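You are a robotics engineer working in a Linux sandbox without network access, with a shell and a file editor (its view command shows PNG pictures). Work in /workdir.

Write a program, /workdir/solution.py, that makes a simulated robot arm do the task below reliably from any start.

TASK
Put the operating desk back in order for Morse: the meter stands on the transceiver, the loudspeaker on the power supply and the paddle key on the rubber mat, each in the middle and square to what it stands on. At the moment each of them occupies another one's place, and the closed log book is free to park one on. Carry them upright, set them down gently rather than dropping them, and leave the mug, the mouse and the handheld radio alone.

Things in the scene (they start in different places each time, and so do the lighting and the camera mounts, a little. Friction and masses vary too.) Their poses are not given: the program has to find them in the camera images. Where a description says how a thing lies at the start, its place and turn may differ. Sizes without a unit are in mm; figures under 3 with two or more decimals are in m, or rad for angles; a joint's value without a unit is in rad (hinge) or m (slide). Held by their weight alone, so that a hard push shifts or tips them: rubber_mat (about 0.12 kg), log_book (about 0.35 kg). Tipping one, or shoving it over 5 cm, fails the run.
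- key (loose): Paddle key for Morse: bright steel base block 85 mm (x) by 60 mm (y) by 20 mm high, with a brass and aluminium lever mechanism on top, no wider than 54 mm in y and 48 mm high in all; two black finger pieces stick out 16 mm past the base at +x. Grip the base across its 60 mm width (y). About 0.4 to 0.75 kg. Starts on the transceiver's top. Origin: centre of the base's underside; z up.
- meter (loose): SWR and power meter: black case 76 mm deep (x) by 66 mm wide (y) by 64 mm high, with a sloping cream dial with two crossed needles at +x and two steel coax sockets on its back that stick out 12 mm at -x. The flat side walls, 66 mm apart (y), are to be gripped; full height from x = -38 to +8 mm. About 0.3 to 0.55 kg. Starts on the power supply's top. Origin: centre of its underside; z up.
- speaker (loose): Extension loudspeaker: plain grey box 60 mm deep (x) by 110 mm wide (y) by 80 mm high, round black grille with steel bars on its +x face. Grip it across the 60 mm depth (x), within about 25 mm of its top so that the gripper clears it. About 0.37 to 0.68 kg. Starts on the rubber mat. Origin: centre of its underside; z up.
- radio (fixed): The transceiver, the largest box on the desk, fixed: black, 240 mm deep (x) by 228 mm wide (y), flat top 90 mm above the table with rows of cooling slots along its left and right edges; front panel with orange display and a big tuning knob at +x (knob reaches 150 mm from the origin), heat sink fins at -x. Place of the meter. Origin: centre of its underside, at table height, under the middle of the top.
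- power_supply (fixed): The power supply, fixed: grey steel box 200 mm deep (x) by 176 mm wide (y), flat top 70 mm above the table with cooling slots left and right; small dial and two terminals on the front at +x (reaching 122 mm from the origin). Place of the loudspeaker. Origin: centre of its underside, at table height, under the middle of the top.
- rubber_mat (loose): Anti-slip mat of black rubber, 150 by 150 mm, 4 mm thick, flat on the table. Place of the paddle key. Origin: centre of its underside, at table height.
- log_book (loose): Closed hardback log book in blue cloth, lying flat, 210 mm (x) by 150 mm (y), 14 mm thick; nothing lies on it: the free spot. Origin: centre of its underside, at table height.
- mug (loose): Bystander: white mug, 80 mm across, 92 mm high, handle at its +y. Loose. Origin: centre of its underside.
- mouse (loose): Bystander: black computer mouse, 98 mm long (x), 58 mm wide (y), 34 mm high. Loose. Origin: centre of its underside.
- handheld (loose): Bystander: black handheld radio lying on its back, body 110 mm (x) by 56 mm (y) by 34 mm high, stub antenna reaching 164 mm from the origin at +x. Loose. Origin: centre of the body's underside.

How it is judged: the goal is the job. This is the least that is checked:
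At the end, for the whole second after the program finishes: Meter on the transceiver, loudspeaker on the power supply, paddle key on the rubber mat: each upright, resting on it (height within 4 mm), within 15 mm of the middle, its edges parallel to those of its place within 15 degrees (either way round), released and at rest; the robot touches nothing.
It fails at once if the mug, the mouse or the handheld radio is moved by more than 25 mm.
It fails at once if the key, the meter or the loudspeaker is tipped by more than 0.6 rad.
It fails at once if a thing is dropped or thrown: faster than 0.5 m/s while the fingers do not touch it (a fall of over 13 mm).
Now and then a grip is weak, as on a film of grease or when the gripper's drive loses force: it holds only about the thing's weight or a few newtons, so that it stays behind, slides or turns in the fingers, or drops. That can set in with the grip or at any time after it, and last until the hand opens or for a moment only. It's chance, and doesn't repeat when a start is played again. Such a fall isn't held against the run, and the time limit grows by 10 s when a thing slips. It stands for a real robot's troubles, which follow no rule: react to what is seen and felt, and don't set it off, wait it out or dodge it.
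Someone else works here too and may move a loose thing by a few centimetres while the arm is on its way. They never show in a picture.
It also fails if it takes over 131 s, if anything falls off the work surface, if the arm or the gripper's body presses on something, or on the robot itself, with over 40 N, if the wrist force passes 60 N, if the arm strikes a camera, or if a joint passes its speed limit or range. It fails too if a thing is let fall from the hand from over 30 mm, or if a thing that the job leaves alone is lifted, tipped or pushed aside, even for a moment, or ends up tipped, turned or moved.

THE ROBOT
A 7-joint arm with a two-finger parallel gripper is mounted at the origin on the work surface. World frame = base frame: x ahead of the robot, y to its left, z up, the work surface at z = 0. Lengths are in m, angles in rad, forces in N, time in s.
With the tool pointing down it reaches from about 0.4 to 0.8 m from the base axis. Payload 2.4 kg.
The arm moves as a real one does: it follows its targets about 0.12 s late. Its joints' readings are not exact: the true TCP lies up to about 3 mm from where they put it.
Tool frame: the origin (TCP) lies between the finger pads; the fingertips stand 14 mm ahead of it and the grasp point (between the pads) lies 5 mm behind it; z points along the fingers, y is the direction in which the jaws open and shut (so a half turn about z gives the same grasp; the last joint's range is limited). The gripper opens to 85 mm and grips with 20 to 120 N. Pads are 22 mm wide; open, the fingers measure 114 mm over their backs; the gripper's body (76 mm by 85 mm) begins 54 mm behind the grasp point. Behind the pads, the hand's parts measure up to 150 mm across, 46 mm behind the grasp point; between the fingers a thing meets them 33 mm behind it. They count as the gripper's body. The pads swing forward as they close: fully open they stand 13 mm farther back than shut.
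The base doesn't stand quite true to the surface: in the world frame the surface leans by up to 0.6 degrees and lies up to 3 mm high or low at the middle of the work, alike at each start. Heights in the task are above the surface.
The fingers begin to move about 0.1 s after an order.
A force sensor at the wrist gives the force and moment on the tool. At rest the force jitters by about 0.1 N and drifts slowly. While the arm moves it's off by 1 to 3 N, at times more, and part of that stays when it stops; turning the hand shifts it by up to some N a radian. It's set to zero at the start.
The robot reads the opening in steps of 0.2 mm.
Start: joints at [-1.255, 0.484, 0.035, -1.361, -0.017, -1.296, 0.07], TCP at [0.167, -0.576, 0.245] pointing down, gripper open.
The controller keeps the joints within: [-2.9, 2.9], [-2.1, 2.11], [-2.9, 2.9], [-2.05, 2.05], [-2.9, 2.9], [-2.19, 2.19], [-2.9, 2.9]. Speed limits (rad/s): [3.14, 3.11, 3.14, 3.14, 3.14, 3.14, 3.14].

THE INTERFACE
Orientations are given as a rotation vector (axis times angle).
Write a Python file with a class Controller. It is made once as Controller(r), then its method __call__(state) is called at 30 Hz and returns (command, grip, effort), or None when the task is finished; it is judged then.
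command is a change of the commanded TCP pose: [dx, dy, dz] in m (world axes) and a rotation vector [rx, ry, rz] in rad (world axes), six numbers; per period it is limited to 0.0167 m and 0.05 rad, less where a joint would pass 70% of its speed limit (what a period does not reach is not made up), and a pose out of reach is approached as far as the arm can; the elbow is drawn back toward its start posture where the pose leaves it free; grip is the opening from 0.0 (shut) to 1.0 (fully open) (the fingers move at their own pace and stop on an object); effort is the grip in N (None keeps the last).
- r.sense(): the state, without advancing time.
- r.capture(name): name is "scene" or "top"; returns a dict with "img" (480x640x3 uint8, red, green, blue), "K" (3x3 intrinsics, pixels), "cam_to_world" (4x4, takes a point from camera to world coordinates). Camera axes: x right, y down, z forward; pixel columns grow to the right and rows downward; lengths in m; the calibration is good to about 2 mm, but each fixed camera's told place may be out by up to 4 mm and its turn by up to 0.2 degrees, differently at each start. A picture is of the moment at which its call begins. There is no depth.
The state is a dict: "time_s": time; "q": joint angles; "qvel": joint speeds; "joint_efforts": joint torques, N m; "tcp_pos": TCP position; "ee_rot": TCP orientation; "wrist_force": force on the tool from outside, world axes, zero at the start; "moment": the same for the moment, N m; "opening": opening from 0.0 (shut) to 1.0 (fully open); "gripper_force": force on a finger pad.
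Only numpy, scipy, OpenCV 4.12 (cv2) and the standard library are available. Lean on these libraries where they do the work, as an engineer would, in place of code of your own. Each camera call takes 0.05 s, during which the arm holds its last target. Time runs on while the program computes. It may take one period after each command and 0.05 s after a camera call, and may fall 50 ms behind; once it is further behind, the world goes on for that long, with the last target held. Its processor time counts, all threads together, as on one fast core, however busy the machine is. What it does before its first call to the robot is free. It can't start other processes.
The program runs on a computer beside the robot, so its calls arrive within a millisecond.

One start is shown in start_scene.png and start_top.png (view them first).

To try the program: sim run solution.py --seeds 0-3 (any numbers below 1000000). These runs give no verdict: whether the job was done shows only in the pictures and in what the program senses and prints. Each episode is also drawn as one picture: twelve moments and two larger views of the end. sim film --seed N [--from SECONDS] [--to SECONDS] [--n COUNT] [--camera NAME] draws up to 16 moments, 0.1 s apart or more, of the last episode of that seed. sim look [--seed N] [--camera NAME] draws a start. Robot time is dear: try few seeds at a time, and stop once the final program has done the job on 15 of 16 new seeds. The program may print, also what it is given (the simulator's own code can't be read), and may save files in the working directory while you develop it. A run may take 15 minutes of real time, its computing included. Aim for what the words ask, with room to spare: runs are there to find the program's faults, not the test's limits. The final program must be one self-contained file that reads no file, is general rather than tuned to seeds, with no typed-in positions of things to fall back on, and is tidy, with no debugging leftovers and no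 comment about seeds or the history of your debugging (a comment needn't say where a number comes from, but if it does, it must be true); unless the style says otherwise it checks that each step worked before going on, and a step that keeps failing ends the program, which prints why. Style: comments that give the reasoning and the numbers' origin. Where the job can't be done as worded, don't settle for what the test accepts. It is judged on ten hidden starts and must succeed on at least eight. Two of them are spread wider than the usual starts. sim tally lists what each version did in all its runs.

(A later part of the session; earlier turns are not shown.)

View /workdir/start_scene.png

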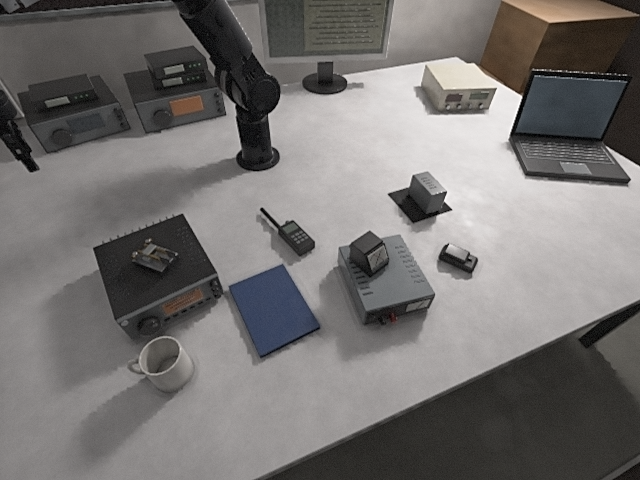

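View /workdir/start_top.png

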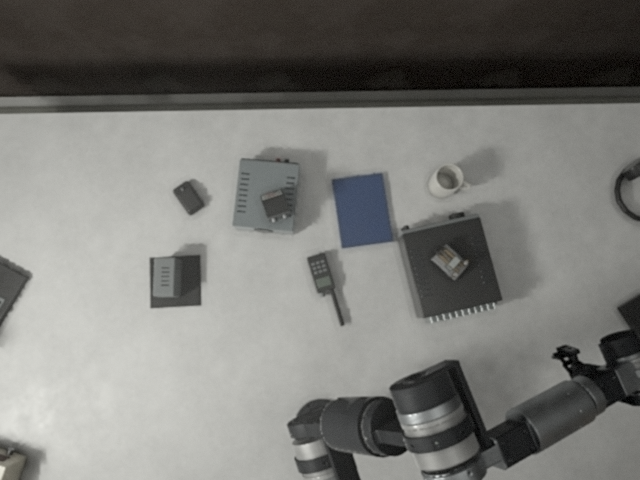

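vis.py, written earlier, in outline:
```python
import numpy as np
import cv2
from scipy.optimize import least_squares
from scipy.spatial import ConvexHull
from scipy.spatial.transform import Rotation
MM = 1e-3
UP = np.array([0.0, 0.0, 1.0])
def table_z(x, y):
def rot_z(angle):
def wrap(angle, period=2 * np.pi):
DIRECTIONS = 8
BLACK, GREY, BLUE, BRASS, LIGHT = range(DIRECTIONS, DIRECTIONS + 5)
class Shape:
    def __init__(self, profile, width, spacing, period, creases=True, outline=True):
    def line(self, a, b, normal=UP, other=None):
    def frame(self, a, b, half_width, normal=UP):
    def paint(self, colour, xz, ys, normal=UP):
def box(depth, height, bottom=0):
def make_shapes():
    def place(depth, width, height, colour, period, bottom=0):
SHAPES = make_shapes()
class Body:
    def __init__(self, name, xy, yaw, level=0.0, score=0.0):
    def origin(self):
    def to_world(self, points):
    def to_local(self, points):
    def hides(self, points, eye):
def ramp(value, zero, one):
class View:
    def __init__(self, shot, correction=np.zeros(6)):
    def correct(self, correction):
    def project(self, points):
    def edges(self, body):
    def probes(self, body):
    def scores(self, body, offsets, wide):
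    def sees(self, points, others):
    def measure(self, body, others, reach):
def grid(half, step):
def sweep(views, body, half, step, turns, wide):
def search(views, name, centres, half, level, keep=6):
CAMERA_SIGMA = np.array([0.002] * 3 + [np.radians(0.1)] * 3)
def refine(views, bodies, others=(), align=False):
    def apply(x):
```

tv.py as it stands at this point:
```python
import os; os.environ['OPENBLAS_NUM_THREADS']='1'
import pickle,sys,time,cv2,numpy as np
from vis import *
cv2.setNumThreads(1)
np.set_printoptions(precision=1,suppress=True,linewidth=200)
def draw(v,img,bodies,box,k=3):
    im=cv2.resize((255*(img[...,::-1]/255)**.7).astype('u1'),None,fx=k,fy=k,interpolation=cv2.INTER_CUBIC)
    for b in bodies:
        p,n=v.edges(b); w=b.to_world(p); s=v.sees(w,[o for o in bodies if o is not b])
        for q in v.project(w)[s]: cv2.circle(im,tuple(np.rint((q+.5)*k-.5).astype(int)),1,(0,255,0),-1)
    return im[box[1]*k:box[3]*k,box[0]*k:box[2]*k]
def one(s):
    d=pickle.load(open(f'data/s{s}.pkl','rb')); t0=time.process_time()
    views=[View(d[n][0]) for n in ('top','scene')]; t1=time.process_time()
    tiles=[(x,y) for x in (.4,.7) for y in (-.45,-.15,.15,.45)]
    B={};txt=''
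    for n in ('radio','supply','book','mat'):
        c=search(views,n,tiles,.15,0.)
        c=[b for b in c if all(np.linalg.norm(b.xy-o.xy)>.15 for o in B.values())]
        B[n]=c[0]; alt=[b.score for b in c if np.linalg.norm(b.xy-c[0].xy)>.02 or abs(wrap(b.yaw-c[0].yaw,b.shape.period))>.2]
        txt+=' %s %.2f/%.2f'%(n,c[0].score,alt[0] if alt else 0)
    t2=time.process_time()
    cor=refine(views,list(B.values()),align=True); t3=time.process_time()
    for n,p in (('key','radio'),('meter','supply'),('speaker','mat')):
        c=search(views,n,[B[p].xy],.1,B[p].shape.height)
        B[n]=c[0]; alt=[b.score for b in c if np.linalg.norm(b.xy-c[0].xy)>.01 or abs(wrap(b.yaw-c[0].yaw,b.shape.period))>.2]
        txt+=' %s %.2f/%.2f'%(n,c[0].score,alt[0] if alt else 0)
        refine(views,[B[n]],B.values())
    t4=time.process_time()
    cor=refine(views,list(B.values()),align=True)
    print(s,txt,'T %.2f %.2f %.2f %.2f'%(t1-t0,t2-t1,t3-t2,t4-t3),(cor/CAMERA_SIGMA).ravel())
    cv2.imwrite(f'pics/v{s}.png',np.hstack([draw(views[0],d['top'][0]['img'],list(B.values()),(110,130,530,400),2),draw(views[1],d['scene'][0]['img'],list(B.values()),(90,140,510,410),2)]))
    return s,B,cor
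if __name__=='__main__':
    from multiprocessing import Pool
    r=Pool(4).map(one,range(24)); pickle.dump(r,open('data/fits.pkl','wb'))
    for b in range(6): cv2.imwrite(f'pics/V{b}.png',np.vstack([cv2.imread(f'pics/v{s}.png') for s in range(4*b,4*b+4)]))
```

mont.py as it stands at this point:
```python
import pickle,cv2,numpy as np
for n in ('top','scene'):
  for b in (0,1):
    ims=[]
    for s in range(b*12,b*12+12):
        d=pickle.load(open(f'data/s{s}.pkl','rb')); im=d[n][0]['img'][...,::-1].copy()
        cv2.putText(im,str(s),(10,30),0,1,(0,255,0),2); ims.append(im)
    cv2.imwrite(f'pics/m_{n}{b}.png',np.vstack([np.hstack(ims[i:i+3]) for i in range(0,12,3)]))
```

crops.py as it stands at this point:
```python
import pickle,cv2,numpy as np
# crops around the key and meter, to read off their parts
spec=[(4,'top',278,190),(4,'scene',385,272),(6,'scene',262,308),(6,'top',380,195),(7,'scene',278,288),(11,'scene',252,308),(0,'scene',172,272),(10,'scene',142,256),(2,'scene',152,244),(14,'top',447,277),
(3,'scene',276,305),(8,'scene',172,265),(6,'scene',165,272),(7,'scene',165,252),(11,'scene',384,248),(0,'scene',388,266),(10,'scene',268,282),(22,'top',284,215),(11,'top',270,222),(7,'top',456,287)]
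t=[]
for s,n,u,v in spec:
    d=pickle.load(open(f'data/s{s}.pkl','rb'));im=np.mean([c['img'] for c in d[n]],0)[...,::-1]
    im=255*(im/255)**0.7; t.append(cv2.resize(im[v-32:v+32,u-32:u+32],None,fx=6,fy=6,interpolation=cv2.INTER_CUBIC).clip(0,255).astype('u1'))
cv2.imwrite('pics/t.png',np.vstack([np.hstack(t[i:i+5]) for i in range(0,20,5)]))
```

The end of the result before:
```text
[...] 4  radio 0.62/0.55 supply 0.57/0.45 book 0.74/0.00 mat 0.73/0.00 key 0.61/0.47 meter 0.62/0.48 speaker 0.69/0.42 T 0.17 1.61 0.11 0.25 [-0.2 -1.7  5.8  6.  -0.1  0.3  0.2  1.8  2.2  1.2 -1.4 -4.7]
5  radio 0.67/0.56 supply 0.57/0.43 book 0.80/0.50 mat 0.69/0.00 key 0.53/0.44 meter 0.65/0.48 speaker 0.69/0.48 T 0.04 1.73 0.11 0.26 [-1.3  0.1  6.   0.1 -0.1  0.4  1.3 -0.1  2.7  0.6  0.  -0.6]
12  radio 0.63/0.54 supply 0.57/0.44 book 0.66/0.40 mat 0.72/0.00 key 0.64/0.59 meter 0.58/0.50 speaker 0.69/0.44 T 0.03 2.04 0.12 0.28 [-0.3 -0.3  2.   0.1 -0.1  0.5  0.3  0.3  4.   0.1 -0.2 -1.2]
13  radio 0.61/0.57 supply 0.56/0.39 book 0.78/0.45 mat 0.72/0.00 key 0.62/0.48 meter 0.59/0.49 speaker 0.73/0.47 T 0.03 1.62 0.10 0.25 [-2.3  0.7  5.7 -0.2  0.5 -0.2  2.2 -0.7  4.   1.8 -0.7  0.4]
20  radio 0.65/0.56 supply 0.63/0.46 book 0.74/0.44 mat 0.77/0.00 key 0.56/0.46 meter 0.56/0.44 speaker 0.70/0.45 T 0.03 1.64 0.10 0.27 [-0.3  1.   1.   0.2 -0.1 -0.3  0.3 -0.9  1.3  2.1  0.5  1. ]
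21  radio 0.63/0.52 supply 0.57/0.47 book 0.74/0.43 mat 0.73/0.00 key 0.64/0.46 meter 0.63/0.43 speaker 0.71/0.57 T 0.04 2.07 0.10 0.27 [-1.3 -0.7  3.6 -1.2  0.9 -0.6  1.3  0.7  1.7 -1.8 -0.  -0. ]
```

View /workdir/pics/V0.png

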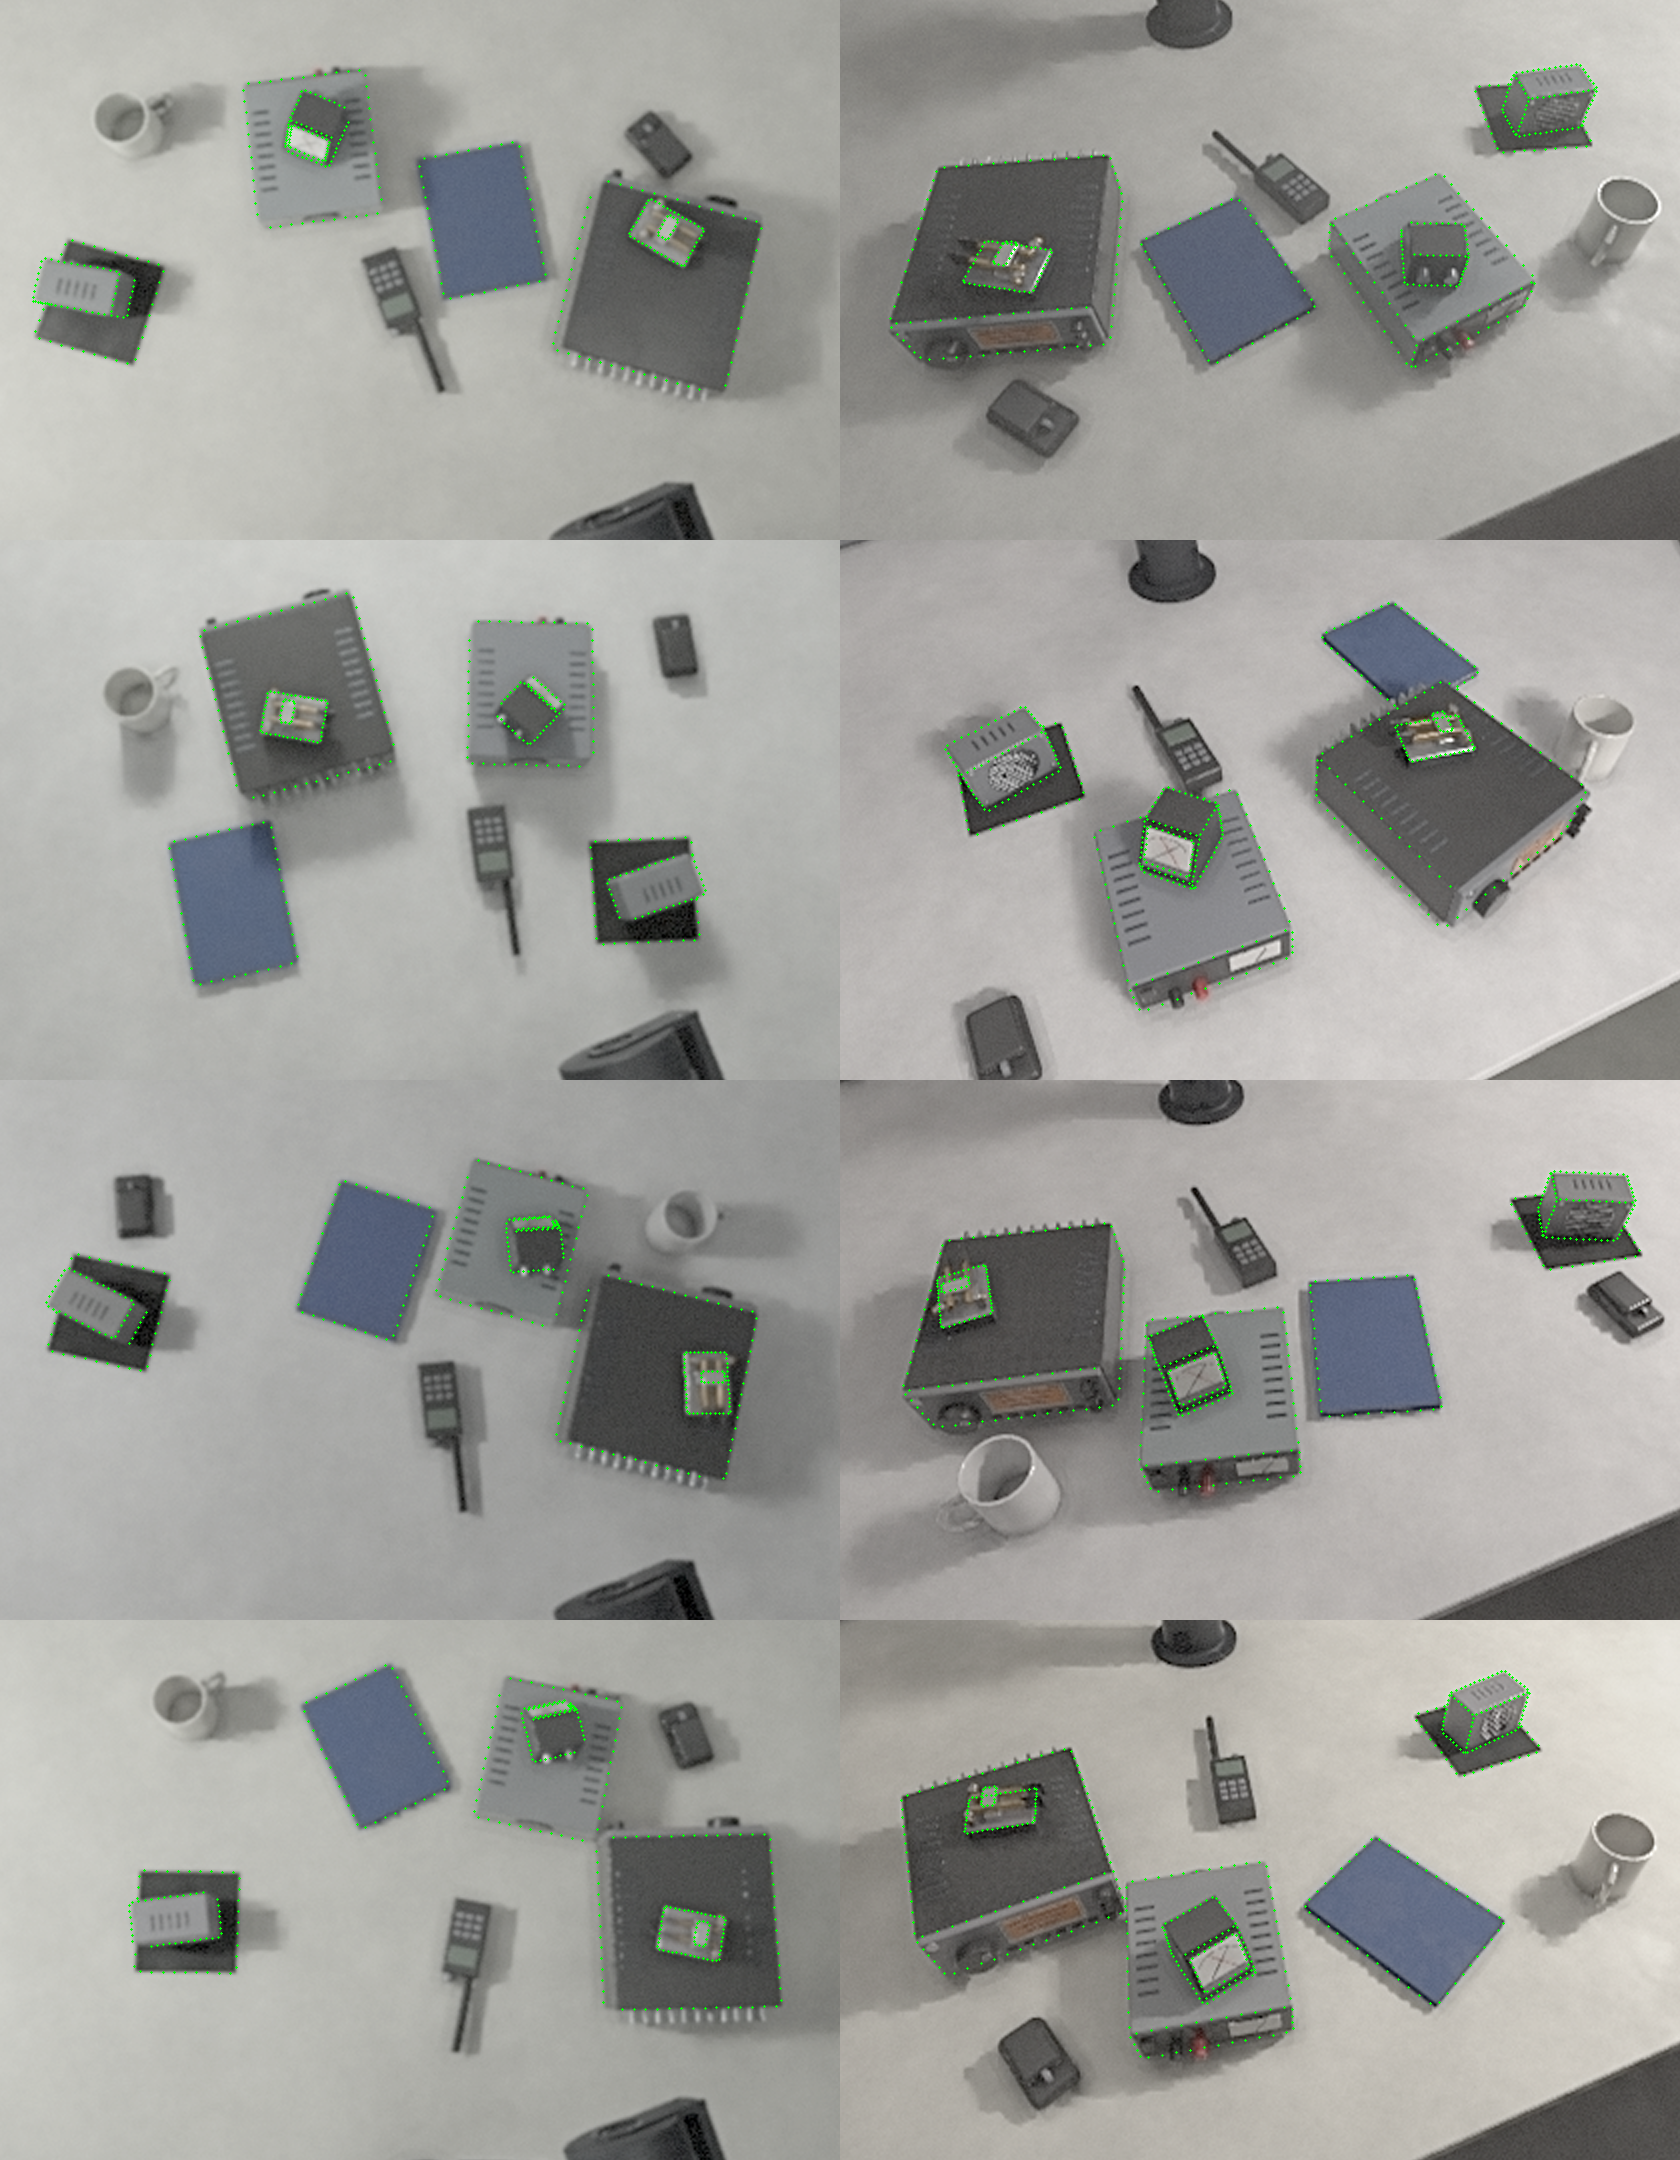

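```bash
cd /workdir; cat > avg.py <<'E'
import pickle,cv2,numpy as np
from vis import *
fits=pickle.load(open('data/fits.pkl','rb'))
D=[]
for s,B,cor in fits:
    d=pickle.load(open(f'data/s{s}.pkl','rb'))
    for n in ('radio','supply'):
        if B[n].shape.period<4: B[n].yaw=wrap(B[n].yaw,np.pi)
    D.append(([View(d[n][0],c) for n,c in zip(('top','scene'),cor)],B))
print([[round(B[n].yaw,2) for n in ('radio','supply','mat','book')] for _,B in D])
def face(name,cam,o,u,v,half,size=480):
    o,u,v=map(np.array,(o,u,v)); g=np.linspace(-half,half,size); P=(o+g[None,:,None]*u-g[:,None,None]*v)*MM; n=np.cross(u,v)
    acc=0;k=0
    for views,B in D:
        b=B[name];V=views[cam]; r=b.to_local(V.eye); 
        if r@n/np.linalg.norm(r)<.25: continue
        acc=acc+cv2.remap(V.rel,V.project(b.to_world(P)).astype('f4'),None,cv2.INTER_CUBIC);k+=1
    im=(255*np.clip(acc/max(k,1)+np.zeros((size,size,3)),0,1)**.7).astype('u1')[...,::-1].copy()
    st=10 if half<80 else 20
    for t in np.arange(-200,201,st):
        for t2 in np.arange(-200,201,st):
            cv2.circle(im,(int((t+half)/2/half*(size-1)+.5),int((t2+half)/2/half*(size-1)+.5)),2 if t==0 or t2==0 else 1,(0,0,255),-1)
    cv2.putText(im,f'{name} c{cam} {o} n={k} grid {st}',(5,15),0,.5,(0,255,0),1); return im
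X,Y,Z=(1,0,0),(0,1,0),(0,0,1); sl=np.array([-30,0,52])/60
T=[face('radio',0,(0,0,90),X,Y,160),face('radio',1,(0,0,90),X,Y,160),face('radio',1,(128,0,40),Y,Z,140),face('radio',1,(0,114,40),(-1,0,0),Z,150),
face('supply',0,(0,0,70),X,Y,130),face('supply',1,(0,0,70),X,Y,130),face('supply',1,(100,0,40),Y,Z,110),face('supply',1,(0,-88,40),X,Z,130),
face('key',0,(0,0,20),X,Y,60),face('key',1,(0,0,20),X,Y,60),face('key',1,(0,0,38),X,Y,60),face('key',1,(0,0,48),X,Y,60),
face('meter',1,(0,0,64),X,Y,60),face('meter',1,(23,0,38),Y,sl,60),face('meter',1,(0,33,30),(-1,0,0),Z,60),face('speaker',1,(0,0,80),X,Y,70)]
cv2.imwrite('pics/t.png',np.vstack([np.hstack(T[i:i+4]) for i in range(0,16,4)]))
E
python3 avg.py
cat > dist.py <<'E'
# straightness of the desk's far edge: a test for lens distortion
import pickle,cv2,numpy as np
for s in (2,4,8,10):
    d=pickle.load(open(f'data/s{s}.pkl','rb'))
    for n,us,(a,b) in (('top',np.arange(5,636,5),(90,140)),):
        g=np.mean([c['img'] for c in d[n]],(0,3)); vs=[]
        for u in us:
            p=np.diff(g[a:b,u-2:u+3].mean(1)); i=p.argmax(); w=p[i-2:i+3]; vs.append(a+i+.5+(w*np.arange(-2,3)).sum()/w.sum())
        c=np.polyfit((us-320)/320,vs,2); print(s,n,c,np.std(np.polyval(c,(us-320)/320)-vs))
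    g=np.mean([c['img'] for c in d['scene']],(0,3)); us=np.arange(330,600,3);vs=[]
    for u in us:
        p=-np.diff(g[:,u]); v0=int(480-(u-240)*.47); lo=max(v0-45,0); i=lo+p[lo:min(v0+45,476)].argmax(); vs.append(i+.5)
    vs=np.array(vs); c=np.polyfit((us-465)/135,vs,2); print(s,'scene',c,np.std(np.polyval(c,(us-465)/135)-vs))
E
python3 dist.py
```

View /workdir/pics/t.png

```text
[[np.float64(-0.27), np.float64(0.13), np.float64(1.29), np.float64(0.18)], [np.float64(0.24), np.float64(-0.04), np.float64(0.02), np.float64(0.2)], [np.float64(-0.23), np.float64(-0.25), np.float64(1.38), np.float64(2.85)], [np.float64(0.05), np.float64(-0.2), np.float64(0.01), np.float64(0.47)], [np.float64(-0.24), np.float64(-0.19), np.float64(-0.02), np.float64(0.17)], [np.float64(-0.12), np.float64(-0.25), np.float64(1.43), np.float64(0.01)], [np.float64(-0.06), np.float64(-0.09), np.float64(0.2), np.float64(0.36)], [np.float64(-0.15), np.float64(0.18), np.float64(1.45), np.float64(0.21)], [np.float64(0.16), np.float64(-0.07), np.float64(1.43), np.float64(-0.03)], [np.float64(0.16), np.float64(0.24), np.float64(1.33), np.float64(0.16)], [np.float64(-0.2), np.float64(0.19), np.float64(1.48), np.float64(3.0)], [np.float64(-0.26), np.float64(-0.21), np.float64(0.01), np.float64(-0.04)], [np.float64(-0.18), np.float64(-0.22), np.float64(0.03), np.float64(0.41)], [np.float64(-0.13), np.float64(-0.28), np.float64(0.18), np.float64(0.03)], [np.float64(0.2), np.float64(0.12), np.float64(1.33), np.float64(2.85)], [np.float64(-0.26), np.float64(-0.08), np.float64(0.19), np.float64(0.68)], [np.float64(-0.09), np.float64(0.2), np.float64(0.11), np.float64(2.98)], [np.float64(-0.07), np.float64(0.06), np.float64(0.06), np.float64(2.96)], [np.float64(-0.24), np.float64(0.04), np.float64(0.13), np.float64(2.76)], [np.float64(-0.25), np.float64(0.04), np.float64(-0.03), np.float64(3.06)], [np.float64(0.02), np.float64(0.27), np.float64(1.44), np.float64(0.46)], [np.float64(-0.23), np.float64(-0.22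), np.float64(0.09), np.float64(0.39)], [np.float64(0.08), np.float64(0.18), np.float64(1.32), np.float64(0.54)], [np.float64(-0.22), np.float64(-0.16), np.float64(1.48), np.float64(-0.03)]]
2 top [-7.49963970e-02  7.59707704e+00  1.16473664e+02] 0.03860115567498373
2 scene [-8.69260808e-02 -5.76546049e+01  3.72677265e+02] 0.5803950134129089
4 top [-8.97123144e-02  3.75042876e+00  1.20246620e+02] 0.04573844634574976
4 scene [  0.83084203 -60.6408775  383.12697452] 0.996640374184053
8 top [2.59669216e-02 1.08677611e+01 1.14345014e+02] 0.04325966395234158
8 scene [ 1.31603863e-01 -5.63821847e+01  3.91618541e+02] 0.4967572617338528
10 top [-2.18208419e-02  9.95680600e+00  1.08403879e+02] 0.0424267834631439
10 scene [-3.51245603e-02 -6.35226968e+01  3.66183681e+02] 0.5278341738688261
```

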